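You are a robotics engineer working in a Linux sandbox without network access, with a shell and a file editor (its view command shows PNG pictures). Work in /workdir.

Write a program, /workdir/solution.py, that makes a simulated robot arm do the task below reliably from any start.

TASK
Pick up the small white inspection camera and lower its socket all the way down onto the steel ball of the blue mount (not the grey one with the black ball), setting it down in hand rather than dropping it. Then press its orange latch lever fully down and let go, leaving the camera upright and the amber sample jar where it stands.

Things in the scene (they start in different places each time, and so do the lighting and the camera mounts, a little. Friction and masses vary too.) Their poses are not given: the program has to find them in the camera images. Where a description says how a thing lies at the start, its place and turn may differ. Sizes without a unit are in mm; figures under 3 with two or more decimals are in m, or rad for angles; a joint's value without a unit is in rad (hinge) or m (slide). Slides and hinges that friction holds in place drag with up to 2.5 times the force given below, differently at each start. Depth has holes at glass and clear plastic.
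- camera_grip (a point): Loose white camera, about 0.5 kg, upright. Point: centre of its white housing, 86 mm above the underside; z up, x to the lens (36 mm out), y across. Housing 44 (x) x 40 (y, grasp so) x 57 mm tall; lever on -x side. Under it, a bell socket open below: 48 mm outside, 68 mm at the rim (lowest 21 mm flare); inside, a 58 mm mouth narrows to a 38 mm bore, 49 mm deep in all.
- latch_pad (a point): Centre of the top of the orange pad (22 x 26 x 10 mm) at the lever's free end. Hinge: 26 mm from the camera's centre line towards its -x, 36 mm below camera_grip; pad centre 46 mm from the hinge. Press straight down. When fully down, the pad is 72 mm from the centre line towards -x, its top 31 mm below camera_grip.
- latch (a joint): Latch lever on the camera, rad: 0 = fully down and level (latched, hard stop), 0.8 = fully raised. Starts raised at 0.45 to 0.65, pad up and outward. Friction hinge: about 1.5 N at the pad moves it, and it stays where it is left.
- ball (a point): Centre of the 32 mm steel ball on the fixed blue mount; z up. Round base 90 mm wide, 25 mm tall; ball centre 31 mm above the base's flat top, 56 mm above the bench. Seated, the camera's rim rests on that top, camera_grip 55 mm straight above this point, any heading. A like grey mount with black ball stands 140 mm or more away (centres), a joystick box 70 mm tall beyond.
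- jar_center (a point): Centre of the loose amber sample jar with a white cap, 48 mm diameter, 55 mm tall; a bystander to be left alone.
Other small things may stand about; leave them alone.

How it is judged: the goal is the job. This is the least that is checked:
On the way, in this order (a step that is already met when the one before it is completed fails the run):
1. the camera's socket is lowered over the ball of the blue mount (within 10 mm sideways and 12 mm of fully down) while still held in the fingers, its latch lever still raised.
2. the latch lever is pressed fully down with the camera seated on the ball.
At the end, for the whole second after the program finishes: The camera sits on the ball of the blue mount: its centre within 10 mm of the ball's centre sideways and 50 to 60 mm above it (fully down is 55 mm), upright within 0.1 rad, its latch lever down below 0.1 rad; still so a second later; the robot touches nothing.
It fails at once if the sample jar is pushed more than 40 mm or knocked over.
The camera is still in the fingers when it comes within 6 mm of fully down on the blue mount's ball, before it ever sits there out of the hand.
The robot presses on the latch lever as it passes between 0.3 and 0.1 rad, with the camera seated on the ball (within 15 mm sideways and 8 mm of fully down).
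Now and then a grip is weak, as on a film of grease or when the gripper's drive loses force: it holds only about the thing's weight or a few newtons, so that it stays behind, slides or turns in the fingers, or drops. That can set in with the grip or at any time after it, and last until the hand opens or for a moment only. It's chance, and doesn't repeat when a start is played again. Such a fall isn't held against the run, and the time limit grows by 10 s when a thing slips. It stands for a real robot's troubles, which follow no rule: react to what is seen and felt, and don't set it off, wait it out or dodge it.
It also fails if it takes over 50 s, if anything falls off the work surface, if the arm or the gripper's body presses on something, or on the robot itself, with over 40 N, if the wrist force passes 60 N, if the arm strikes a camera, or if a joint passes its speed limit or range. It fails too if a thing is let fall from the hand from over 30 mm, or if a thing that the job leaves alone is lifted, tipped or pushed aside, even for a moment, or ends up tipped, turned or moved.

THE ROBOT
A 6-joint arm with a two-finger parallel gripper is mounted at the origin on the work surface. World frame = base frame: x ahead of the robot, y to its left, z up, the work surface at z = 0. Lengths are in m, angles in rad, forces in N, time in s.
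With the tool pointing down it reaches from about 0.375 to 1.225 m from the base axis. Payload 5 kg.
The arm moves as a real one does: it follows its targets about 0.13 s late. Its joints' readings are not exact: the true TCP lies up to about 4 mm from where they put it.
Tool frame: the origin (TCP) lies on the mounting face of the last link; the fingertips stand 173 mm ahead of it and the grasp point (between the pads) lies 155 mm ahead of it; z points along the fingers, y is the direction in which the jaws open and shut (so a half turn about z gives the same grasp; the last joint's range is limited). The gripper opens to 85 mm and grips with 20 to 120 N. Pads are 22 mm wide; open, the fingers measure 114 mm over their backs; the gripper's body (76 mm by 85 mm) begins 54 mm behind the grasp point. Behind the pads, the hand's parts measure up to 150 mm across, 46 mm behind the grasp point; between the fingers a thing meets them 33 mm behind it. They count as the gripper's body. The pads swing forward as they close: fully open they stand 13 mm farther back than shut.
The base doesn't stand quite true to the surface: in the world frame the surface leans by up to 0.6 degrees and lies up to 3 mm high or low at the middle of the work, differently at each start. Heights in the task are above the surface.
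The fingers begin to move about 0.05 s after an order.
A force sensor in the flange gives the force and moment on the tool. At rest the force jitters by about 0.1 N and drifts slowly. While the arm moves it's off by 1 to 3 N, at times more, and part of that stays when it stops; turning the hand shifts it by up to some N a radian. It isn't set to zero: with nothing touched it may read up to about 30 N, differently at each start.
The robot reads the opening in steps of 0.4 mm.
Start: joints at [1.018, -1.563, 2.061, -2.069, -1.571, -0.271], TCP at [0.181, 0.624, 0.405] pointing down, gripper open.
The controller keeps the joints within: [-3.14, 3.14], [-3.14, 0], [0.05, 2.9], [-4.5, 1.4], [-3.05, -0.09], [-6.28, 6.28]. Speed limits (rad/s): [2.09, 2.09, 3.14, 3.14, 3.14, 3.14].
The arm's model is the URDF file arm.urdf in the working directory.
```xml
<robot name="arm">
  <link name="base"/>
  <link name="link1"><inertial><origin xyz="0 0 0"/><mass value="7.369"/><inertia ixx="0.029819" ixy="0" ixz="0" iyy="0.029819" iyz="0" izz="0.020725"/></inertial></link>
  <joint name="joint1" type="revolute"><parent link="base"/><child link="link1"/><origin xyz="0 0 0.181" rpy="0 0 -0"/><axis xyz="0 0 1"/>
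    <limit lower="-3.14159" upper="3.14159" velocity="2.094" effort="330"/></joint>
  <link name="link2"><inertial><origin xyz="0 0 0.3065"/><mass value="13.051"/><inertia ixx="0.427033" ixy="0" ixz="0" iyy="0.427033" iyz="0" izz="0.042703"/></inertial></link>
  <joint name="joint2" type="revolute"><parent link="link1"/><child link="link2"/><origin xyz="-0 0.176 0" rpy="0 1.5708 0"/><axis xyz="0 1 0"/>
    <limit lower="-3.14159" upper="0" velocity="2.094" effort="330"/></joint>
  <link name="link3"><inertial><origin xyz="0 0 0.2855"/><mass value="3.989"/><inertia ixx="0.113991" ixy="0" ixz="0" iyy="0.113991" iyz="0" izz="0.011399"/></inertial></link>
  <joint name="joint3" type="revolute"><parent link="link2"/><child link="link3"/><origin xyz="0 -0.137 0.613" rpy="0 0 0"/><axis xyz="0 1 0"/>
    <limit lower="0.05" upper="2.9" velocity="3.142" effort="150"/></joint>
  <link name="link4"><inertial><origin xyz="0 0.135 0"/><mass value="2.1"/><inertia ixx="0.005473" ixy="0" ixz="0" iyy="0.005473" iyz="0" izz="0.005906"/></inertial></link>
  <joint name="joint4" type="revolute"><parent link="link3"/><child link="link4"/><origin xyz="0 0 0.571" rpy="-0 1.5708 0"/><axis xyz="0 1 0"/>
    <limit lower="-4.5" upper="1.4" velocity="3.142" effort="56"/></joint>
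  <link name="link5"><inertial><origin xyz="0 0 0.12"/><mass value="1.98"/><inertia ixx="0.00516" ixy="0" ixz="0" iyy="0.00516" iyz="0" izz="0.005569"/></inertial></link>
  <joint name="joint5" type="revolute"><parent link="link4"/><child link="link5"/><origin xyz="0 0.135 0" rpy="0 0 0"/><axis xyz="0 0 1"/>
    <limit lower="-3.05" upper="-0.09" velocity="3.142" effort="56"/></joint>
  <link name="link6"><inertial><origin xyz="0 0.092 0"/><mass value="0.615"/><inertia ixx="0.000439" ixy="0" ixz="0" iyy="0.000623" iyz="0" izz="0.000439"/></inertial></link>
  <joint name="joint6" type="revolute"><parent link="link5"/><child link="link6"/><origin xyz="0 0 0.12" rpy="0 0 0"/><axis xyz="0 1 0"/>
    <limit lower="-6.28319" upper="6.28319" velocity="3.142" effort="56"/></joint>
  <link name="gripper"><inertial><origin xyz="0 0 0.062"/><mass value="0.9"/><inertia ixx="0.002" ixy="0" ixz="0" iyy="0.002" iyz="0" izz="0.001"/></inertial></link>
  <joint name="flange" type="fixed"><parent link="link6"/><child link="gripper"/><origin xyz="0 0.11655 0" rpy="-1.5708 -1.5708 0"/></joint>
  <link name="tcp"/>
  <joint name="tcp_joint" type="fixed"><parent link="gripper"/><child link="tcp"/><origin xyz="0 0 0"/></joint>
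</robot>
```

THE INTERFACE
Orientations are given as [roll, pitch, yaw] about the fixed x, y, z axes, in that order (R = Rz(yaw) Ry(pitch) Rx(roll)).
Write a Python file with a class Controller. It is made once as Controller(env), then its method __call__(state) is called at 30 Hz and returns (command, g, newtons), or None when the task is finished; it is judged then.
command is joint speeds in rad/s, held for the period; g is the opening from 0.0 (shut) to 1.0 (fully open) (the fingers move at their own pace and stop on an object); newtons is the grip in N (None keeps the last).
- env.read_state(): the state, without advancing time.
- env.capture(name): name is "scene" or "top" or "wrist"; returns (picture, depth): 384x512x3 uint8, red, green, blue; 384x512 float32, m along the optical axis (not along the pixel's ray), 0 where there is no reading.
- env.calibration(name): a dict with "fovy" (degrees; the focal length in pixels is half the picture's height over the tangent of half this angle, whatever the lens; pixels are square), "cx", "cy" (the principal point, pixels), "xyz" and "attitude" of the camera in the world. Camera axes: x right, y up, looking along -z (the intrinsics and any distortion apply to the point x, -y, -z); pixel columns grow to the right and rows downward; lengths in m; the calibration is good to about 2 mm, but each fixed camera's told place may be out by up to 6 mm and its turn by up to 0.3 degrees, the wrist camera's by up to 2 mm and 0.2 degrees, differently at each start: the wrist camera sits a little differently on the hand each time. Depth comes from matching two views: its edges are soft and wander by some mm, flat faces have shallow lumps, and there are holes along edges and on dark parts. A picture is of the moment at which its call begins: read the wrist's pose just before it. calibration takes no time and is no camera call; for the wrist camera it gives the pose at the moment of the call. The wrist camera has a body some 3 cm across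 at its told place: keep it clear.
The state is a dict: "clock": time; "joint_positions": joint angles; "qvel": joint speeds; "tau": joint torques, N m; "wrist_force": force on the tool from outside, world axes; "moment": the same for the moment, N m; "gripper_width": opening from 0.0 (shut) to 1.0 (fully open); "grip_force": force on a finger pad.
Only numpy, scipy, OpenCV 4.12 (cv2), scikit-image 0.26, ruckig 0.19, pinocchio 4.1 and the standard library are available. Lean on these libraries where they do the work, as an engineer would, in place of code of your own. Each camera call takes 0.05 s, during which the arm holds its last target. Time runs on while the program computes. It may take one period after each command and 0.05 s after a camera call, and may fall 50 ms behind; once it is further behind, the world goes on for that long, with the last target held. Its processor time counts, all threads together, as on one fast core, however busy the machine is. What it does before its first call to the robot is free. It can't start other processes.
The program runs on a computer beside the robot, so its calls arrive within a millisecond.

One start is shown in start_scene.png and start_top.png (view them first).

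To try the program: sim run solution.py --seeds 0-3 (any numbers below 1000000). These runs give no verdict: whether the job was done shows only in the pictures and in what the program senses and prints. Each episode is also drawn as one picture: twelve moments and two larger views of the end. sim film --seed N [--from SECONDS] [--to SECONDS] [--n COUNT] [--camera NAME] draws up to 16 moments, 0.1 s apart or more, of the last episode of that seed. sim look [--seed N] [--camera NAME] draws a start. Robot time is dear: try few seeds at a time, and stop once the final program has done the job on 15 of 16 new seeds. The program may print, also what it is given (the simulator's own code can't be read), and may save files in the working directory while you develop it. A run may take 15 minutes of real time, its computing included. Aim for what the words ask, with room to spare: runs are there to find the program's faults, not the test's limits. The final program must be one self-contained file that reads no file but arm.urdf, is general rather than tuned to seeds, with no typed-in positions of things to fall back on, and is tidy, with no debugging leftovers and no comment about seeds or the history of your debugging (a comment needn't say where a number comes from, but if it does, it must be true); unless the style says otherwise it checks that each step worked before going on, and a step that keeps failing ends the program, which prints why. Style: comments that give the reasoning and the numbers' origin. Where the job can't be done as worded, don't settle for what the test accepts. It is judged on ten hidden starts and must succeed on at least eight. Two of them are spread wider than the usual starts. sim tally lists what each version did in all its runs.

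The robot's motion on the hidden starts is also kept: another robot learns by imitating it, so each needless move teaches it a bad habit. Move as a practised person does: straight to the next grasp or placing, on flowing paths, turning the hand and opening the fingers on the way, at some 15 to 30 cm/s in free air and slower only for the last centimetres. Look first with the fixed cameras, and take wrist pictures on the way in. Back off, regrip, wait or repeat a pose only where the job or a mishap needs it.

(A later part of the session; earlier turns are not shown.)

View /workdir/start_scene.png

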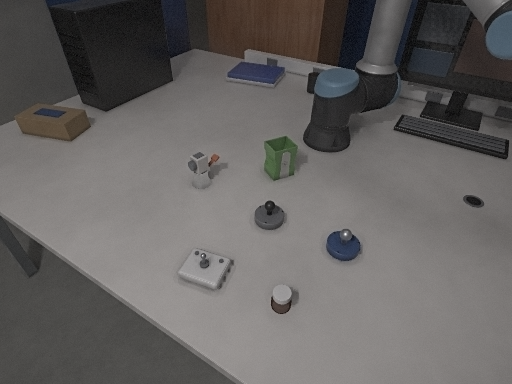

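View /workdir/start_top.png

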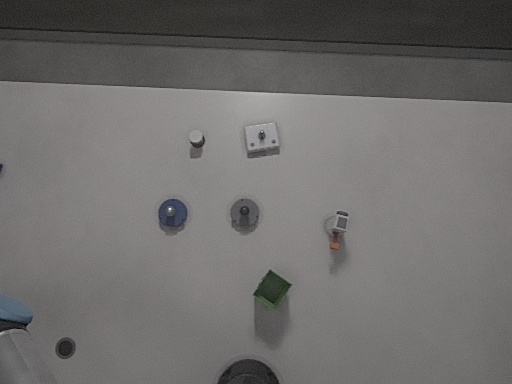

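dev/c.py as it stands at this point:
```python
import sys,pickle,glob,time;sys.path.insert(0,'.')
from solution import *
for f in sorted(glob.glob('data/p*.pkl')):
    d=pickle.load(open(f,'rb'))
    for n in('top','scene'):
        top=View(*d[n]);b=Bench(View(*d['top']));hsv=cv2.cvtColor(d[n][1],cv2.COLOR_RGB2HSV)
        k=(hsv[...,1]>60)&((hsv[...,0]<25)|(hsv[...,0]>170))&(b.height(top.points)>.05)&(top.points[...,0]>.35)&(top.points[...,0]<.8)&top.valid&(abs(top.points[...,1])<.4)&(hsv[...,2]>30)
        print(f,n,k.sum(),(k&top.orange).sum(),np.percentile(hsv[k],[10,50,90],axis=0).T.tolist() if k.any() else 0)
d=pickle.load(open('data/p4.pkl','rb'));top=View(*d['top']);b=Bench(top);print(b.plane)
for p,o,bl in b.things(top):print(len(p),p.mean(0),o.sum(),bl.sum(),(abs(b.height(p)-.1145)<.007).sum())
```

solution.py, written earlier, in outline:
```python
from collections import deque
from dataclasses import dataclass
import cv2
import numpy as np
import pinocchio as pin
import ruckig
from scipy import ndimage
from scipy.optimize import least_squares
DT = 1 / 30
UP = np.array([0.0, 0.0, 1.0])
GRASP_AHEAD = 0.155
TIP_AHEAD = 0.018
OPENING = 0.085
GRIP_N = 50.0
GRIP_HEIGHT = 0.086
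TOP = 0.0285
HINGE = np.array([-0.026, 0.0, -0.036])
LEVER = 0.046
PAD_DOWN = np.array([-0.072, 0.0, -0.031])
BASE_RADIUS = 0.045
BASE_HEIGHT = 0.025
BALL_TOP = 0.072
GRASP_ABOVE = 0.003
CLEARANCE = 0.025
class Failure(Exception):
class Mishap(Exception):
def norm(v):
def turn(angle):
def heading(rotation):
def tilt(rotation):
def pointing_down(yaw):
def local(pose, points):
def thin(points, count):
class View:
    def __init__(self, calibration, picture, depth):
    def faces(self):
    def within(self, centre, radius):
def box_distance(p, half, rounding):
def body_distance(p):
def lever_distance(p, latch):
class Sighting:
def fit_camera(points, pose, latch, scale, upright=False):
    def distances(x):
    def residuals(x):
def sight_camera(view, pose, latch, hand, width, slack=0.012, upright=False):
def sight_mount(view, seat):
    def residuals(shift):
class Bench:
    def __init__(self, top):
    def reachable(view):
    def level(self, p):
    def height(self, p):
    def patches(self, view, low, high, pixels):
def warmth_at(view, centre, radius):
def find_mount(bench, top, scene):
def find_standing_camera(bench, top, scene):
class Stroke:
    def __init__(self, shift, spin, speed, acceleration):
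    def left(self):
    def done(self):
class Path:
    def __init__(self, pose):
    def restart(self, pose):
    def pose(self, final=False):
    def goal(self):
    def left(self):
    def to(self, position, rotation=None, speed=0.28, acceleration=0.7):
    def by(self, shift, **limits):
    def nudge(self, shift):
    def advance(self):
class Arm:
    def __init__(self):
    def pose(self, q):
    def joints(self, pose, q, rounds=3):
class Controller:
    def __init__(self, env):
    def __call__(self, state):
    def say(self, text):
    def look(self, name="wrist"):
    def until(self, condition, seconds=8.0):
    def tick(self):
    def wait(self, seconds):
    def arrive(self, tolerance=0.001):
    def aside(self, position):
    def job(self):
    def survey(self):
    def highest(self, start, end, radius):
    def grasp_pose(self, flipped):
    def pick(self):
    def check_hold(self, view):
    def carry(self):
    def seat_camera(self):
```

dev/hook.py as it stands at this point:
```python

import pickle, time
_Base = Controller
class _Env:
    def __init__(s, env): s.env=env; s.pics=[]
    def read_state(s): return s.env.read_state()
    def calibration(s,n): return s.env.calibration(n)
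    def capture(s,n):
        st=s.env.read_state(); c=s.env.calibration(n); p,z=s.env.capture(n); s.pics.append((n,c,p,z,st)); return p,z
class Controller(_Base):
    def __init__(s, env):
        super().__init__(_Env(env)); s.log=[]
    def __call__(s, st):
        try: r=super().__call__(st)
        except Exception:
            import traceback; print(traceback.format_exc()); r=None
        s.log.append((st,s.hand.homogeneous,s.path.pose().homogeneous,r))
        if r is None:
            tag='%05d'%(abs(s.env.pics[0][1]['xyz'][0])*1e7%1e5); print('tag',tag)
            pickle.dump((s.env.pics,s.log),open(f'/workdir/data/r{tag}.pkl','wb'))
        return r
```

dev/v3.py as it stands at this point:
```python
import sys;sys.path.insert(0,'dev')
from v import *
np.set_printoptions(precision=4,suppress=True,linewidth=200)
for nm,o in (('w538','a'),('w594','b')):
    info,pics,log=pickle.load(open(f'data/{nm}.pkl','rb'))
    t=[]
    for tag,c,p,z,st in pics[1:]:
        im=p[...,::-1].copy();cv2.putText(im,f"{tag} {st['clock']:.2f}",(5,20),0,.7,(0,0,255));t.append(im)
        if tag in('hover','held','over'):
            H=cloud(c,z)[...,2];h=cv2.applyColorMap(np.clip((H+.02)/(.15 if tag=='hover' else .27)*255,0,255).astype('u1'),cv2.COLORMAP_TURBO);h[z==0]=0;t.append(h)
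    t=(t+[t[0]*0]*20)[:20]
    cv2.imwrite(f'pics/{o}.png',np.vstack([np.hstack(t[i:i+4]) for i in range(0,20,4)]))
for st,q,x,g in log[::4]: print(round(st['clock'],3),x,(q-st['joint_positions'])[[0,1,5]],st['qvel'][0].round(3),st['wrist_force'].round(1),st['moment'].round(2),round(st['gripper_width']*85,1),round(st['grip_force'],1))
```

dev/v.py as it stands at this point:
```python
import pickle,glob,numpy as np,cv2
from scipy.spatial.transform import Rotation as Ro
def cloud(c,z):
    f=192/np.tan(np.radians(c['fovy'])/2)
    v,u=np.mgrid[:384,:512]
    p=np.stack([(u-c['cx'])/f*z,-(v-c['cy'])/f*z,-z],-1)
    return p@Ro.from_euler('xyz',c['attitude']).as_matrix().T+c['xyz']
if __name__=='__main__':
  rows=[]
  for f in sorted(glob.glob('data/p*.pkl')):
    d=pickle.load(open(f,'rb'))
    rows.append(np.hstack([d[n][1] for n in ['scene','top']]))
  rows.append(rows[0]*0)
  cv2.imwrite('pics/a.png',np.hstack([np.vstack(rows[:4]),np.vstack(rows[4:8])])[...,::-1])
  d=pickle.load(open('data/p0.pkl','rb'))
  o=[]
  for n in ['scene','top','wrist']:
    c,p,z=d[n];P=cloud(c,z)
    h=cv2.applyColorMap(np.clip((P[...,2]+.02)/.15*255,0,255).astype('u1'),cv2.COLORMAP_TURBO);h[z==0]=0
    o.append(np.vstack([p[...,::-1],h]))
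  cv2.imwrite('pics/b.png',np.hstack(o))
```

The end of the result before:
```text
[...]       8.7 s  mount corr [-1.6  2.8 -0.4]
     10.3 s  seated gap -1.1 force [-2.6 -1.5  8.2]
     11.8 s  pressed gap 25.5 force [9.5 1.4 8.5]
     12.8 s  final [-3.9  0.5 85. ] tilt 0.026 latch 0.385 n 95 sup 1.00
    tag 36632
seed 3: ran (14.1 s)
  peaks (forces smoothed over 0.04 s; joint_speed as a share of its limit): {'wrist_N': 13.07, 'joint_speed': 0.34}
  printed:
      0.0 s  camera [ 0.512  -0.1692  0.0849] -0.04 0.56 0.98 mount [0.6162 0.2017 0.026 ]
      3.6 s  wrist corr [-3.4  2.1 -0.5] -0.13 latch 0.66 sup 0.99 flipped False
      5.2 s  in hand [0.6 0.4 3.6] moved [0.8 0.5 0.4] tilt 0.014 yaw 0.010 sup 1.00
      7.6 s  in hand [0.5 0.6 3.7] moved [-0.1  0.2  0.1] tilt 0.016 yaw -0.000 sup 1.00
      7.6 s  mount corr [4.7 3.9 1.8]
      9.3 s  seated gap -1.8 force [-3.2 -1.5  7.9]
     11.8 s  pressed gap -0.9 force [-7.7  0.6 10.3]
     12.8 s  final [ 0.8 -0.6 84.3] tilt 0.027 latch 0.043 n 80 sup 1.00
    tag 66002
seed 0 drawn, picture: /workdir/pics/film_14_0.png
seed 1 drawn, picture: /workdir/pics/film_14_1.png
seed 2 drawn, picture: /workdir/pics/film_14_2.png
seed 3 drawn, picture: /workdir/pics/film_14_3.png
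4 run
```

```bash
cd /workdir; cat > dev/pl.py <<'E'
import sys,pickle,numpy as np,cv2
np.set_printoptions(precision=1,suppress=True,linewidth=200,floatmode='fixed')
pics,log=pickle.load(open(f'data/r{sys.argv[1]}.pkl','rb'))
a,b=float(sys.argv[2]),float(sys.argv[3]);n=int(sys.argv[4]) if len(sys.argv)>4 else 2
L=[l for l in log if a<=l[0]['clock']<=b];f0=L[0][0]['wrist_force'];m0=L[0][0]['moment']
for st,h,p,r in L[::n]: print('%.2f'%st['clock'],h[:3,3]*1000,(p-h)[:3,3]*1000,'F',h[:3,:3].T@(st['wrist_force']-f0)*[1,1,-1],'M',h[:3,:3].T@(st['moment']-m0)*10,'w %.1f g %.1f'%(st['gripper_width']*85,st['grip_force']))
E
cat > dev/pp.py <<'E'
import sys,pickle,numpy as np,cv2
t=[]
for tag in sys.argv[1:]:
  pics,log=pickle.load(open(f'data/r{tag}.pkl','rb'))
  for n,c,p,z,st in pics[2:]:
    im=p[...,::-1].copy();cv2.putText(im,f"{tag} {st['clock']:.2f}",(5,20),0,.7,(0,0,255));t.append(im)
t+=[t[0]*0]*(-len(t)%4)
cv2.imwrite('pics/a.png',np.vstack([np.hstack(t[i:i+4]) for i in range(0,len(t),4)]))
E
python dev/pl.py 21256 4 13 3; echo; python dev/pl.py 36632 10.8 12.2;echo;  python dev/pl.py 66002 9.9 12.3; python dev/pp.py 21256 46251 36632 66002
```

View /workdir/pics/a.png

```text
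4.02 [ 541.3 -144.4  231.1] [ -0.5  -0.3 -36.4] F [ 0.0  0.0 -0.0] M [0.0 0.0 0.0] w 85.2 g 0.0
4.12 [ 541.1 -144.7  207.2] [ -0.4  -0.2 -32.8] F [-2.5 -0.1 -0.9] M [ 0.1 -0.2 -0.0] w 85.2 g 0.0
4.22 [ 541.0 -144.9  185.4] [ -0.2  -0.0 -27.3] F [-2.2 -0.1 -0.4] M [ 0.0 -0.1 -0.0] w 85.2 g 0.0
4.32 [ 540.8 -144.9  167.2] [ -0.1   0.0 -24.0] F [-1.0 -0.1 -1.2] M [0.1 0.0 0.0] w 85.2 g 0.0
4.42 [ 540.9 -145.0  151.3] [ -0.1   0.1 -23.1] F [-0.4 -0.6 -0.7] M [ 0.0  0.0 -0.0] w 85.2 g 0.0
4.52 [ 540.9 -145.0  136.1] [ -0.1   0.1 -22.5] F [-1.2 -0.1 -1.3] M [ 0.2 -0.1 -0.0] w 85.2 g 0.0
4.62 [ 540.9 -145.0  121.4] [ -0.1   0.1 -19.5] F [-1.5 -0.6 -1.1] M [0.2 0.0 0.0] w 85.2 g 0.0
4.72 [ 540.8 -145.0  108.4] [ -0.1   0.1 -13.5] F [-1.5 -0.5 -1.1] M [ 0.0 -0.2 -0.0] w 85.2 g 0.0
4.82 [ 540.6 -144.9   99.2] [ 0.1 -0.0 -6.6] F [-1.3 -0.2 -1.8] M [ 0.1 -0.1 -0.0] w 85.2 g 0.0
4.92 [ 540.6 -144.8   94.5] [ 0.1 -0.1 -2.1] F [-1.2  0.2 -1.1] M [ 0.0 -0.1 -0.0] w 85.2 g 0.0
5.02 [ 540.6 -144.9   92.9] [ 0.1 -0.0 -0.4] F [-1.3 -0.4 -1.2] M [ 0.1 -0.1 -0.0] w 83.7 g 0.0
5.12 [ 540.7 -144.9   92.5] [ 0.0 -0.0 -0.1] F [-1.1 -0.4 -0.8] M [ 0.1 -0.1 -0.0] w 70.7 g 0.0
5.22 [ 540.7 -144.9   92.4] [ 0.0 -0.0 -0.0] F [-1.4 -0.4 -0.6] M [ 0.2 -0.2 -0.0] w 56.2 g 0.0
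5.32 [ 540.7 -144.9   92.4] [-0.0  0.0 -0.0] F [ 0.3 -9.5  8.6] M [28.6  0.8  0.6] w 41.3 g 5.5
5.42 [ 540.9 -145.0   92.6] [-0.2  0.1  0.4] F [-1.5 -0.4  0.4] M [-0.8 -1.2  0.1] w 39.2 g 52.2
5.52 [ 540.6 -144.8   92.7] [ 0.1 -0.1  4.5] F [-1.2 -0.7 -6.3] M [ 0.1 -0.0 -0.0] w 39.2 g 51.3
5.62 [ 540.3 -144.6   95.1] [ 0.4 -0.3 12.1] F [-0.7 -0.4 -6.9] M [ 0.1 -0.1 -0.0] w 39.2 g 51.3
5.72 [ 540.2 -144.6  102.3] [ 0.5 -0.3 20.8] F [-2.0  0.1 -7.0] M [-0.7 -0.2 -0.0] w 39.2 g 51.2
5.87 [ 540.6 -144.8  121.4] [ 0.1 -0.1 21.0] F [-2.6  0.2 -5.1] M [-0.8 -1.9 -0.0] w 39.2 g 57.4
5.97 [ 540.4 -144.7  134.2] [ 0.4 -0.2 27.8] F [-1.6  0.5 -6.2] M [ 0.2  0.1 -0.1] w 39.2 g 57.4
6.07 [ 540.5 -144.8  151.7] [ 0.2 -0.1 26.8] F [-0.6  0.3 -5.8] M [-0.1 -0.2  0.1] w 39.2 g 57.4
6.17 [ 540.7 -144.8  169.1] [ 0.2  1.3 20.2] F [-1.3 -0.9 -4.8] M [-0.0 -0.4 -0.1] w 39.2 g 57.4
6.27 [ 540.9 -144.0  182.5] [ 0.7  6.5 11.7] F [-1.8 -1.6 -5.3] M [ 0.8 -1.1 -0.0] w 39.2 g 57.4
6.37 [ 541.3 -140.0  190.5] [ 1.6 14.4  4.6] F [-2.4 -1.3 -5.4] M [ 1.2 -1.8 -0.1] w 39.2 g 57.4
6.47 [ 542.3 -130.9  193.7] [ 2.7 23.2  1.4] F [-2.2 -1.9 -5.6] M [ 1.4 -1.9 -0.1] w 39.2 g 57.4
6.57 [ 543.9 -116.1  194.4] [ 3.6 31.3  0.6] F [-2.6 -2.4 -6.4] M [ 1.4 -1.7 -0.0] w 39.2 g 57.4
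6.67 [546.2 -96.0 194.6] [ 4.1 35.9  0.4] F [-2.7  0.1 -6.3] M [ 0.8 -1.1 -0.1] w 39.2 g 57.4
6.77 [548.9 -72.6 194.6] [ 4.2 37.4  0.4] F [-2.0 -0.7 -6.6] M [ 0.3 -0.5 -0.1] w 39.2 g 57.4
6.87 [551.6 -48.1 194.6] [ 4.3 37.8  0.4] F [-1.3 -0.2 -4.8] M [ 0.1 -0.2 -0.1] w 39.2 g 57.4
6.97 [554.4 -23.4 194.7] [ 4.3 37.9  0.4] F [-1.4 -0.5 -6.0] M [ 0.0 -0.2 -0.0] w 39.2 g 57.4
7.07 [557.2   1.4 194.6] [ 4.3 37.9  0.4] F [-1.3 -0.7 -5.5] M [ 0.0 -0.2 -0.0] w 39.2 g 57.4
7.17 [560.0  26.2 194.6] [ 4.3 38.0  0.4] F [-0.3  0.6 -4.4] M [-0.1 -0.2 -0.0] w 39.2 g 57.4
7.27 [562.8  51.0 194.7] [ 4.3 38.0  0.4] F [-0.2 -0.5 -6.2] M [-0.1 -0.1  0.0] w 39.2 g 57.4
7.37 [565.6  75.8 194.6] [ 4.3 38.0  0.4] F [-1.4  0.3 -5.9] M [-0.0 -0.2 -0.0] w 39.2 g 57.4
7.47 [568.4 100.6 194.7] [ 4.3 38.1  0.4] F [-0.4 -0.3 -6.1] M [-0.1 -0.2 -0.0] w 39.2 g 57.4
7.57 [571.2 125.5 194.7] [ 4.3 38.1  0.4] F [-1.2  0.2 -6.9] M [ 0.0 -0.2 -0.1] w 39.2 g 57.4
7.67 [574.0 150.3 194.7] [ 4.3 38.1  0.4] F [-0.6 -0.9 -7.2] M [-0.0 -0.1  0.0] w 39.2 g 57.4
7.77 [576.8 175.1 194.7] [ 4.3 38.1  0.4] F [-0.7 -0.4 -6.0] M [-0.1 -0.2 -0.0] w 39.2 g 57.4
7.87 [579.6 199.9 194.7] [ 4.3 38.2  0.4] F [-1.3  0.0 -5.4] M [-0.0 -0.2 -0.1] w 39.2 g 57.4
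7.97 [582.4 224.7 194.7] [ 4.3 38.0  0.4] F [-1.2 -0.3 -5.9] M [-0.0 -0.3 -0.1] w 39.2 g 57.4
8.07 [585.2 249.4 194.7] [ 4.0 35.7  0.4] F [ 0.0 -0.2 -6.2] M [-0.2  0.2 -0.0] w 39.2 g 57.4
8.17 [587.7 272.7 194.7] [ 3.4 29.5  0.4] F [-0.2 -0.8 -5.7] M [-0.9  1.0 -0.1] w 39.2 g 57.4
8.27 [589.9 292.2 194.7] [ 2.5 21.1  0.4] F [-0.4  0.8 -6.3] M [-1.3  1.5  0.0] w 39.2 g 57.4
8.37 [591.4 306.3 194.7] [ 1.6 12.2  0.3] F [-1.1 -0.3 -6.4] M [-1.4  1.5 -0.0] w 39.2 g 57.4
8.47 [592.2 314.7 194.5] [ 0.8  4.8 -1.3] F [-0.5 -0.1 -6.0] M [-1.2  1.3 -0.1] w 39.2 g 57.4
8.62 [592.7 318.8 193.3] [-0.0  1.2 -7.9] F [-1.8 -0.6 -5.4] M [-0.3  0.0 -0.1] w 39.2 g 57.4
8.72 [592.7 319.7 188.4] [ -1.2   2.0 -15.2] F [-1.8 -0.0 -4.1] M [-0.3 -0.5 -0.1] w 39.2 g 57.4
8.82 [591.9 320.9 178.7] [ -1.3   2.1 -17.3] F [-0.8 -0.1 -6.5] M [-0.1 -0.1  0.0] w 39.2 g 57.4
8.92 [590.8 322.2 167.1] [ -0.5   1.1 -15.6] F [-0.9 -0.6 -5.5] M [-0.0  0.2 -0.0] w 39.2 g 57.4
9.02 [590.2 322.9 156.4] [  0.2   0.4 -12.5] F [-1.0 -0.5 -6.1] M [-0.0  0.1 -0.0] w 39.2 g 57.4
9.12 [590.0 323.1 147.7] [ 0.4  0.2 -9.8] F [-1.4 -0.7 -6.0] M [-0.1 -0.1  0.0] w 39.2 g 57.4
9.22 [589.9 323.2 140.8] [ 0.4  0.1 -6.8] F [-1.6 -0.8 -6.6] M [-0.0 -0.1 -0.0] w 39.2 g 57.4
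9.32 [589.9 323.2 135.9] [ 0.4  0.1 -4.4] F [-1.2 -0.0 -6.4] M [-0.2 -0.1 -0.0] w 39.2 g 57.4
9.42 [589.9 323.2 132.6] [ 0.4  0.1 -2.7] F [-1.3 -0.2 -6.2] M [-0.1 -0.2 -0.1] w 39.2 g 57.4
9.52 [590.0 323.2 130.4] [ 0.4  0.1 -1.6] F [-1.3 -0.3 -6.4] M [-0.1 -0.1 -0.0] w 39.2 g 57.4
9.62 [590.0 323.2 129.0] [ 0.4  0.1 -1.0] F [-1.5 -0.0 -5.9] M [-0.0 -0.2 -0.0] w 39.2 g 57.4
9.72 [590.0 323.2 128.0] [ 0.4  0.1 -0.8] F [-1.4 -0.6 -6.1] M [ 0.0 -0.3 -0.1] w 39.2 g 57.4
9.82 [590.0 323.2 127.2] [ 0.4  0.1 -0.8] F [-1.5 -0.1 -6.0] M [-0.1 -0.2 -0.0] w 39.2 g 57.4
9.92 [590.1 323.2 126.6] [-0.1 -0.0  0.1] F [-1.6 -1.6  1.7] M [ 4.6  1.0 -0.5] w 39.2 g 58.2
10.02 [590.1 323.3 126.6] [-0.1 -0.0  0.1] F [-1.3 -0.7 -0.3] M [ 0.2 -0.2 -0.1] w 49.8 g 0.0
10.12 [590.0 323.3 126.7] [-0.8  1.3  0.6] F [-1.8 -0.1 -0.5] M [ 0.1 -0.3 -0.0] w 60.1 g 0.0
10.22 [589.5 324.1 127.0] [-3.4  6.3  2.6] F [-1.8 -0.6 -0.9] M [ 0.1 -0.9 -0.1] w 60.1 g 0.0
10.32 [587.4 328.0 128.6] [-7.5 13.7  5.7] F [-2.7 -0.6 -1.2] M [ 0.1 -1.4 -0.1] w 60.1 g 0.0
10.42 [582.7 336.5 132.1] [-10.7  19.6   8.2] F [-1.8 -0.2 -0.7] M [ 0.1 -1.2 -0.0] w 60.1 g 0.0
10.52 [575.9 349.0 137.3] [-11.7  21.2   8.8] F [-2.0 -0.4 -1.0] M [ 0.1 -0.4 -0.0] w 60.1 g 0.0
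10.62 [568.5 362.8 143.0] [-10.0  17.9   7.4] F [-2.0 -0.2 -0.9] M [-0.0  0.3 -0.0] w 54.1 g 0.0
10.72 [561.9 374.7 148.0] [-6.1 10.9  4.5] F [-1.1 -0.3  0.6] M [0.0 1.0 0.0] w 39.6 g 0.0
10.82 [557.8 382.2 151.2] [-2.5  4.3  1.2] F [-1.1 -0.8 -0.7] M [ 0.0  1.0 -0.0] w 24.4 g 0.0
10.92 [556.1 385.4 152.2] [-0.7  1.1 -3.7] F [-1.3  0.1 -0.6] M [-0.1  0.4 -0.1] w 9.5 g 0.0
11.02 [555.6 386.3 150.2] [-0.3  0.2 -6.7] F [-1.6 -0.0 -0.6] M [-0.0 -0.0 -0.0] w 0.0 g 0.0
11.12 [555.4 386.5 146.0] [-0.1  0.0 -7.5] F [-1.4 -1.1 -1.0] M [ 0.2 -0.0 -0.0] w 0.0 g 0.0
11.22 [555.4 386.5 141.1] [-0.0 -0.0 -7.6] F [-0.4 -0.6 -1.8] M [ 0.1  0.0 -0.0] w 0.0 g 0.0
11.32 [555.3 386.5 136.2] [-0.0 -0.0 -7.6] F [-1.4 -0.8 -0.8] M [ 0.0 -0.1 -0.0] w 0.0 g 0.0
11.42 [555.3 386.5 131.2] [-0.0 -0.0 -7.6] F [-1.9 -0.6 -1.4] M [-0.0 -0.1  0.0] w 0.0 g 0.0
11.52 [555.5 386.7 126.4] [-0.2 -0.2 -7.9] F [ 4.5 -0.3  4.9] M [ 0.1 17.5  0.0] w -0.0 g 3.1
11.62 [555.5 386.9 121.5] [-0.1 -0.4 -7.7] F [ 4.2 -0.6  4.4] M [-0.2 15.8 -0.0] w -0.0 g 2.5
11.72 [555.4 386.9 116.7] [-0.1 -0.4 -6.0] F [2.6 0.0 3.2] M [-0.9 12.4  0.0] w -0.0 g 2.0
11.82 [555.4 386.8 112.8] [-0.1 -0.3 -4.2] F [ 2.1 -0.1  2.3] M [-0.9 10.4  0.0] w -0.0 g 1.7
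11.92 [555.4 386.7 110.1] [-0.1 -0.2 -2.8] F [1.0 0.6 2.4] M [-0.7  7.9  0.0] w -0.0 g 1.4
12.02 [555.4 386.7 108.4] [-0.1 -0.2 -2.0] F [1.4 0.0 1.7] M [-0.5  8.7 -0.1] w -0.0 g 1.4
12.12 [555.4 386.7 107.1] [-0.1 -0.2 -1.8] F [1.6 0.3 2.1] M [-0.5  8.9 -0.0] w -0.0 g 1.4
12.22 [555.4 386.7 106.1] [-0.1 -0.2 -1.8] F [ 1.9 -0.1  2.2] M [-0.3  8.9 -0.0] w -0.0 g 1.4
12.32 [555.4 386.8 105.1] [-0.1 -0.3 -1.8] F [ 4.0 -0.5  6.3] M [ 1.1 14.4  0.1] w -0.0 g 3.7
12.42 [555.7 387.0 104.5] [-0.1 -0.1  0.3] F [ 7.0 -0.8 10.4] M [ 1.2 21.8  0.2] w 0.0 g 5.8
12.52 [555.7 387.1 104.8] [-0.1 -0.2  2.2] F [ 1.6 -0.1  2.9] M [0.6 7.5 0.1] w -0.0 g 2.1
12.62 [555.6 386.9 106.2] [0.0 0.0 7.6] F [-1.0 -0.1 -1.1] M [ 0.1 -0.0 -0.0] w 0.0 g 0.0
12.72 [555.5 386.9 110.7] [ 0.2  0.1 14.6] F [-1.2 -0.5 -2.1] M [-0.1 -0.1 -0.0] w 0.0 g 0.0
12.82 [555.5 386.9 119.7] [ 0.1  0.1 20.0] F [-1.3 -0.7 -2.0] M [ 0.0 -0.2  0.0] w 0.0 g 0.0
12.92 [555.6 386.9 132.4] [ 0.0  0.0 21.8] F [-1.6 -0.5 -1.8] M [ 0.1 -0.2 -0.1] w 0.0 g 0.0

10.82 [616.8 316.6 122.8] [21.3  4.7  9.6] F [ 0.0  0.0 -0.0] M [0.0 0.0 0.0] w 60.1 g 0.0
10.88 [625.6 318.6 126.8] [23.1  5.1 10.4] F [-0.4 -0.3  0.3] M [0.1 0.4 0.1] w 60.1 g 0.0
10.95 [635.5 320.7 131.2] [22.8  5.0 10.3] F [ 1.0 -0.3  0.3] M [0.0 1.0 0.0] w 60.1 g 0.0
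11.02 [645.6 322.9 135.8] [20.0  4.4  9.0] F [ 0.8 -0.9  0.3] M [-0.1  1.4  0.1] w 54.1 g 0.0
11.08 [654.9 325.0 140.0] [15.4  3.4  6.9] F [ 1.2 -0.6  0.8] M [ 0.0  1.9 -0.0] w 44.5 g 0.0
11.15 [662.5 326.6 143.4] [9.9 2.2 4.4] F [ 1.6 -1.3 -0.1] M [-0.0  2.1 -0.0] w 34.3 g 0.0
11.22 [667.8 327.8 145.8] [5.1 1.2 1.8] F [ 1.7 -1.1  0.9] M [-0.1  2.2  0.0] w 24.4 g 0.0
11.28 [670.8 328.4 147.1] [ 2.1  0.5 -1.7] F [ 1.1 -1.4  1.0] M [-0.1  1.8  0.1] w 14.5 g 0.0
11.35 [672.2 328.8 147.0] [ 0.7  0.2 -4.9] F [ 0.9 -0.5  0.5] M [-0.1  1.4  0.0] w 4.6 g 0.0
11.42 [672.7 328.9 145.4] [ 0.2  0.1 -6.6] F [ 1.5 -0.8  0.8] M [-0.1  1.2  0.0] w 0.0 g 0.0
11.48 [672.9 328.9 142.7] [ 0.0  0.0 -7.3] F [ 1.1 -0.7  0.4] M [-0.0  1.0 -0.0] w 0.0 g 0.0
11.55 [672.9 328.9 139.6] [-0.0  0.0 -7.5] F [ 1.1 -0.8  0.6] M [-0.1  1.0 -0.0] w 0.0 g 0.0
11.62 [672.9 329.0 136.4] [-0.0 -0.0 -7.6] F [ 1.4 -1.1 -0.2] M [-0.1  1.0 -0.0] w 0.0 g 0.0
11.68 [672.9 329.0 133.0] [-0.0 -0.0 -7.6] F [ 0.8 -0.4 -0.1] M [-0.1  1.0 -0.0] w 0.0 g 0.0
11.75 [673.2 329.0 130.0] [-0.3 -0.1 -7.9] F [ 3.7 -0.8  5.2] M [-0.3  6.9 -0.0] w -0.0 g 2.2
11.82 [673.5 329.1 126.9] [-0.6 -0.1 -8.2] F [ 7.0 -0.4  6.8] M [-0.1 18.7 -0.0] w -0.0 g 3.4
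11.88 [674.2 329.2 124.3] [-0.3 -0.1  1.4] F [ 9.3 -0.6  6.6] M [ 0.6 24.1  0.0] w -0.0 g 3.4
11.95 [674.1 329.1 124.0] [-0.2 -0.0  2.8] F [ 2.9 -0.6  2.4] M [-0.1  5.7 -0.0] w -0.0 g 0.7
12.02 [673.7 329.1 124.9] [0.1 0.1 4.6] F [ 1.0 -0.7 -0.1] M [ 0.0  0.8 -0.0] w 0.0 g 0.0
12.08 [673.7 329.1 126.6] [0.1 0.0 8.0] F [ 1.3 -0.8 -0.4] M [ 0.0  1.0 -0.0] w 0.0 g 0.0
12.15 [673.7 329.1 129.4] [ 0.1  0.1 12.4] F [ 1.5 -1.2 -0.8] M [-0.0  1.0 -0.0] w 0.0 g 0.0

9.92 [587.4 211.8 127.8] [-23.5   2.8  10.3] F [ 0.0  0.0 -0.0] M [0.0 0.0 0.0] w 60.1 g 0.0
9.98 [577.2 213.1 132.3] [-21.9   2.6   9.6] F [-0.3  0.9 -1.5] M [-0.0 -0.4  0.0] w 58.7 g 0.0
10.05 [567.4 214.3 136.7] [-18.0   2.1   7.8] F [-0.8 -0.5 -0.9] M [-0.0 -0.9 -0.0] w 49.5 g 0.0
10.12 [558.8 215.3 140.5] [-12.7   1.4   5.4] F [-1.7 -0.1 -0.2] M [-0.1 -1.4 -0.0] w 39.6 g 0.0
10.18 [552.5 216.1 143.3] [-7.5  0.8  3.0] F [-1.3  0.1 -0.2] M [-0.0 -1.4 -0.0] w 29.3 g 0.0
10.25 [548.5 216.6 145.0] [-3.5  0.4  0.1] F [-1.0  0.7 -0.3] M [-0.1 -1.4 -0.1] w 19.4 g 0.0
10.32 [546.5 216.8 145.6] [-1.5  0.1 -3.5] F [-1.0  0.6  0.1] M [-0.0 -0.9 -0.0] w 9.5 g 0.0
10.38 [545.6 216.9 144.7] [-0.7  0.0 -6.0] F [-1.0  0.0  0.1] M [-0.1 -0.6 -0.0] w 0.7 g 0.0
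10.45 [545.2 216.9 142.5] [-0.3 -0.0 -7.1] F [-1.2  0.3 -0.0] M [-0.0 -0.4 -0.1] w 0.0 g 0.0
10.52 [545.1 216.9 139.6] [-0.2 -0.0 -7.5] F [-1.0  0.2  0.3] M [-0.0 -0.3 -0.0] w 0.0 g 0.0
10.58 [545.0 216.9 136.3] [-0.1 -0.0 -7.6] F [-0.3 -0.1 -0.2] M [-0.1 -0.3 -0.0] w 0.0 g 0.0
10.65 [545.0 216.9 133.1] [-0.0  0.0 -7.6] F [-1.3  0.2 -1.0] M [-0.0 -0.3 -0.0] w 0.0 g 0.0
10.72 [544.9 216.9 129.8] [-0.0 -0.0 -7.7] F [-0.8  0.3  1.5] M [ 0.1 -1.9 -0.0] w -0.0 g 1.1
10.78 [544.9 217.0 126.5] [-0.0 -0.0 -7.7] F [-6.6 -0.1  5.1] M [  0.0 -15.6  -0.0] w -0.0 g 2.6
10.85 [544.8 217.0 123.1] [ 0.1 -0.1 -7.6] F [-3.9 -0.4  3.5] M [  0.2 -11.0  -0.0] w -0.0 g 1.9
10.92 [544.8 217.0 119.8] [ 0.1 -0.0 -7.6] F [-3.7  0.6  3.1] M [ 0.0 -8.5 -0.1] w -0.0 g 1.5
10.98 [544.8 217.0 116.4] [ 0.1 -0.0 -7.6] F [-2.6  0.3  2.2] M [ 0.1 -6.8 -0.0] w -0.0 g 1.2
11.05 [544.9 216.9 113.1] [ 0.1 -0.0 -6.9] F [-2.7  0.1  2.4] M [ 0.1 -6.1 -0.1] w -0.0 g 1.0
11.12 [544.8 216.9 110.0] [ 0.1 -0.0 -5.6] F [-1.9 -0.1  1.4] M [ 0.2 -5.4 -0.0] w -0.0 g 0.9
11.18 [544.8 216.9 107.3] [ 0.1 -0.0 -4.4] F [-1.9 -0.7  1.5] M [ 0.2 -5.0 -0.1] w -0.0 g 0.8
11.25 [544.8 216.9 105.1] [ 0.1 -0.0 -3.4] F [-2.6 -0.2  1.3] M [ 0.1 -4.7 -0.0] w -0.0 g 0.8
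11.32 [544.8 216.9 103.5] [ 0.1 -0.0 -2.6] F [-2.6  0.4  0.9] M [ 0.2 -4.5 -0.0] w -0.0 g 0.7
11.38 [544.8 216.9 102.2] [ 0.1 -0.0 -2.0] F [-2.1 -0.1  1.5] M [ 0.1 -4.3 -0.0] w -0.0 g 0.7
11.45 [544.8 216.9 101.3] [ 0.1 -0.0 -1.7] F [-2.4 -0.2  1.2] M [ 0.1 -4.3 -0.0] w -0.0 g 0.7
11.52 [544.9 216.9 100.5] [ 0.1 -0.0 -1.6] F [-1.9 -0.1  0.9] M [ 0.1 -4.1 -0.0] w -0.0 g 0.7
11.58 [544.9 216.9  99.8] [ 0.1 -0.0 -1.5] F [-2.4 -0.0  1.4] M [ 0.1 -4.1 -0.0] w -0.0 g 0.7
11.65 [544.9 216.9  99.1] [ 0.0 -0.0 -1.5] F [-2.0  0.1  1.3] M [ 0.1 -4.2  0.0] w -0.0 g 0.7
11.72 [544.9 216.9  98.5] [ 0.1 -0.0 -1.5] F [-2.8 -0.2  1.6] M [ 0.1 -5.6 -0.0] w -0.0 g 0.9
11.78 [544.9 217.0  97.8] [ 0.1 -0.0 -1.6] F [-7.0  0.5  8.0] M [ -0.0 -16.7  -0.0] w -0.0 g 4.2
11.85 [544.8 217.0  97.2] [ 0.1 -0.0  0.4] F [-9.9  0.3 10.7] M [ -0.3 -26.9  -0.0] w -0.0 g 5.8
11.92 [544.6 217.0  97.2] [ 0.2 -0.0  1.6] F [-6.5  0.1  6.9] M [ -0.3 -17.8  -0.0] w -0.0 g 3.7
11.98 [544.6 217.0  97.7] [ 0.2 -0.0  3.8] F [-2.9 -0.2  2.8] M [-0.1 -7.6 -0.0] w -0.0 g 1.8
12.05 [544.8 217.0  98.9] [ 0.1 -0.0  7.6] F [-0.7  0.4 -1.0] M [-0.1 -0.3  0.0] w 0.0 g 0.0
12.12 [544.7 217.0 101.5] [ 0.1  0.0 12.2] F [-0.5 -0.2 -0.6] M [-0.0 -0.4  0.0] w 0.0 g 0.0
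12.18 [544.7 217.0 106.0] [ 0.2  0.0 16.7] F [-1.0  0.6 -0.6] M [-0.0 -0.3 -0.0] w 0.0 g 0.0
12.25 [544.7 217.0 112.5] [ 0.1  0.0 20.0] F [-0.7  0.2 -0.1] M [-0.0 -0.3  0.0] w 0.0 g 0.0
```

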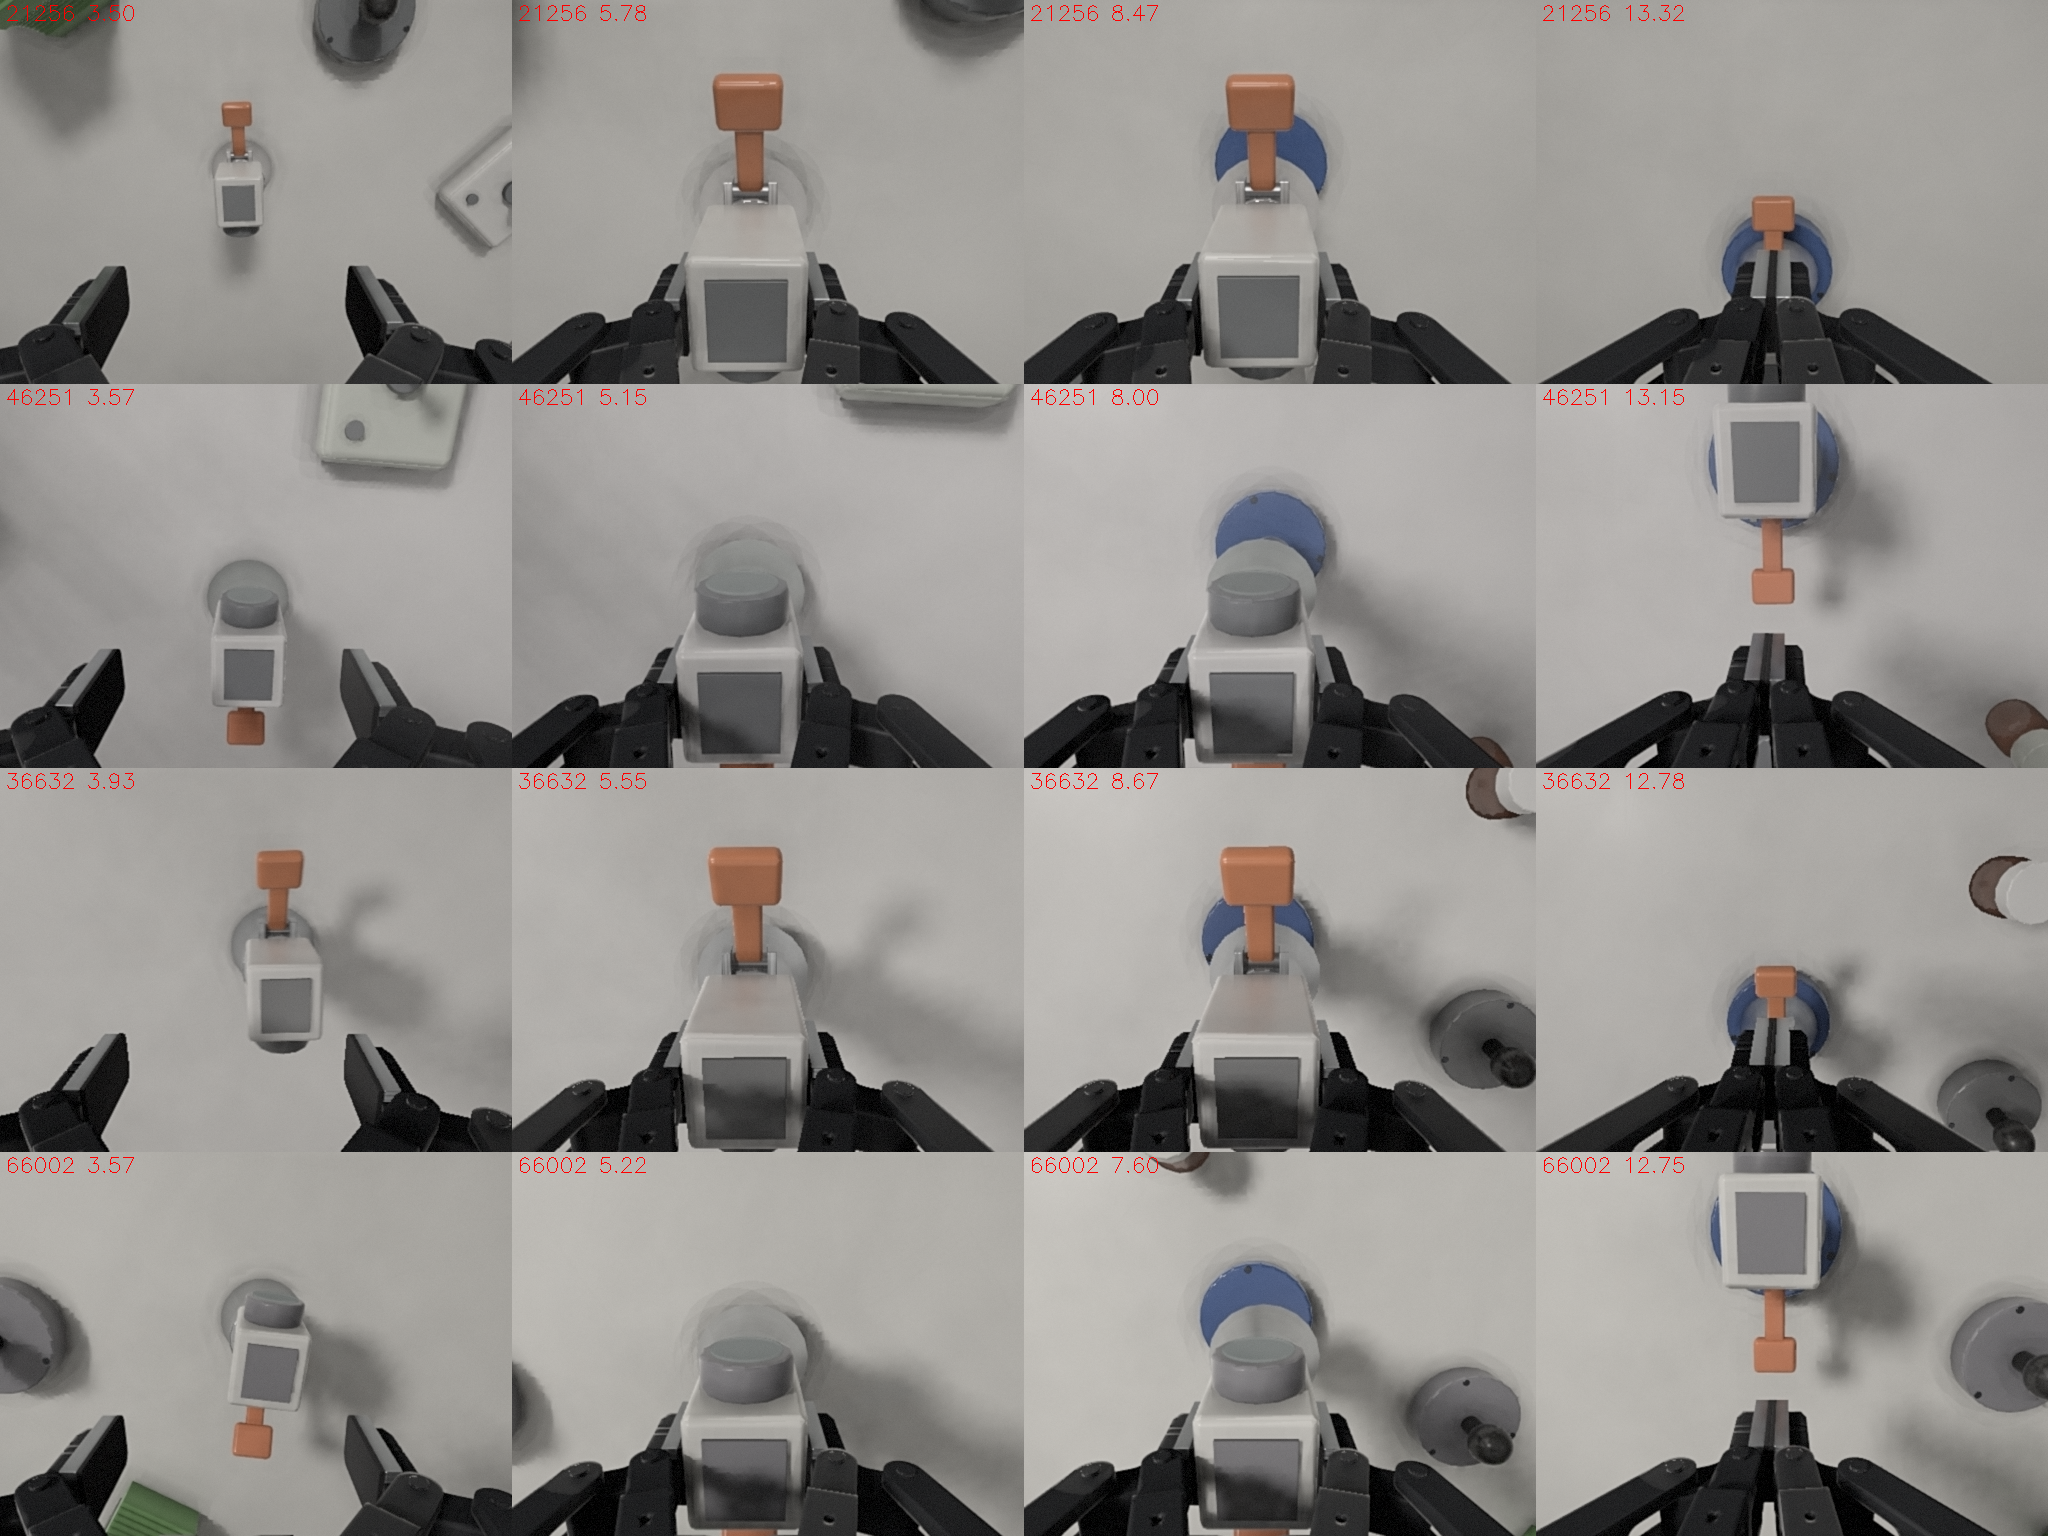

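```bash
cd /workdir; cat > dev/c.py <<'E'
import sys,pickle,glob,time;sys.path.insert(0,'.')
from solution import *
np.set_printoptions(precision=1,suppress=True,linewidth=200)
A=Arm()
for tag in '21256 46251 36632 66002'.split():
    pics,log=pickle.load(open(f'data/r{tag}.pkl','rb'))
    top,sc=View(*pics[0][1:4]),View(*pics[1][1:4]);b=Bench(top);m=find_mount(b,top,sc)
    v=View(*pics[4][1:4]);h=A.pose(pics[4][4]['joint_positions']);m[:2]=h.translation[:2]
    s=sight_mount(v,m);s=sight_mount(v,s)
    o=v.points[v.valid]-s;r=norm(o[:,:2]);lo=o[:,2]<.008
    print(tag,np.array([np.median(o[lo&(r>a)&(r<a+.003),2]) for a in np.arange(.015,.07,.003)])*1000)
    ps=b.patches(top,.015,.22,20);print([(len(p),p.mean(0).round(2).tolist(),round(p[:,2].max(),3)) for p in ps])
    v=View(*pics[2][1:4]);c=find_standing_camera(b,top,sc);h=A.pose(pics[2][4]['joint_positions'])
    c=sight_camera(v,c.pose,c.latch,h,.085,.02,True);o=local(c.pose,v.points[v.valid]);r=norm(o[:,:2]);print('bench under camera',np.median(o[(r>.04)&(r<.06)&(o[:,2]<-.07),2])*1000)
E
python dev/c.py 2>&1 | grep -v -i warn
```

```text
  return _methods._mean(a, axis=axis, dtype=dtype,
  ret = ret.dtype.type(ret / rcount)
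21256 [ -0.1   0.1   0.2   0.2   0.2   0.1   0.1   0.   -0.1  -2.  -20.7 -24.7 -25.  -25.  -25.  -24.9 -25.  -25.  -24.9]
[(903, [0.8, -0.03, 0.03], np.float64(0.068)), (179, [0.73, 0.19, 0.05], np.float64(0.067)), (602, [0.59, 0.32, 0.04], np.float64(0.081)), (618, [0.57, 0.05, 0.03], np.float64(0.076)), (527, [0.54, -0.13, 0.08], np.float64(0.123)), (404, [0.29, -0.06, 0.07], np.float64(0.107)), (47, [0.32, -0.01, 0.04], np.float64(0.091)), (24, [0.16, 0.63, 0.07], np.float64(0.227))]
bench under camera -85.1132718863388
46251 [  0.1   0.   -0.   -0.    0.1   0.    0.    0.   -0.   -1.5 -22.3 -24.8 -24.9 -24.9 -24.9 -24.9 -24.9 -24.9 -24.9]
[(162, [0.72, 0.18, 0.04], np.float64(0.057)), (854, [0.66, 0.05, 0.02], np.float64(0.058)), (482, [0.61, -0.14, 0.07], np.float64(0.113)), (584, [0.52, 0.09, 0.03], np.float64(0.073)), (626, [0.46, 0.35, 0.03], np.float64(0.075)), (436, [0.3, -0.05, 0.06], np.float64(0.099))]
bench under camera -84.87915265167788
36632 [  nan   2.7   0.6   0.    0.1   0.1   0.1   0.1   0.1  -1.5 -19.7 -24.7 -24.9 -25.1 -25.1 -25.1 -25.1 -25.1 -25.1]
[(869, [0.85, -0.01, 0.03], np.float64(0.059)), (166, [0.77, 0.17, 0.05], np.float64(0.062)), (578, [0.61, -0.24, 0.07], np.float64(0.113)), (623, [0.61, 0.31, 0.03], np.float64(0.073)), (570, [0.56, 0.1, 0.03], np.float64(0.069)), (241, [0.31, -0.03, 0.05], np.float64(0.091)), (219, [0.3, -0.09, 0.05], np.float64(0.096))]
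bench under camera -84.94419116147017
66002 [  0.5   0.    0.1   0.1  -0.   -0.1   0.    0.1   0.   -1.7 -22.8 -24.8 -24.9 -24.9 -24.9 -24.9 -24.9 -24.9 -24.9]
[(817, [0.8, -0.08, 0.03], np.float64(0.065)), (159, [0.76, 0.24, 0.05], np.float64(0.06)), (85, [0.63, 0.84, 0.03], np.float64(0.048)), (567, [0.62, 0.2, 0.03], np.float64(0.077)), (508, [0.5, -0.17, 0.07], np.float64(0.119)), (566, [0.5, 0.03, 0.03], np.float64(0.072)), (473, [0.3, -0.06, 0.06], np.float64(0.099))]
bench under camera -84.73792766054598
```

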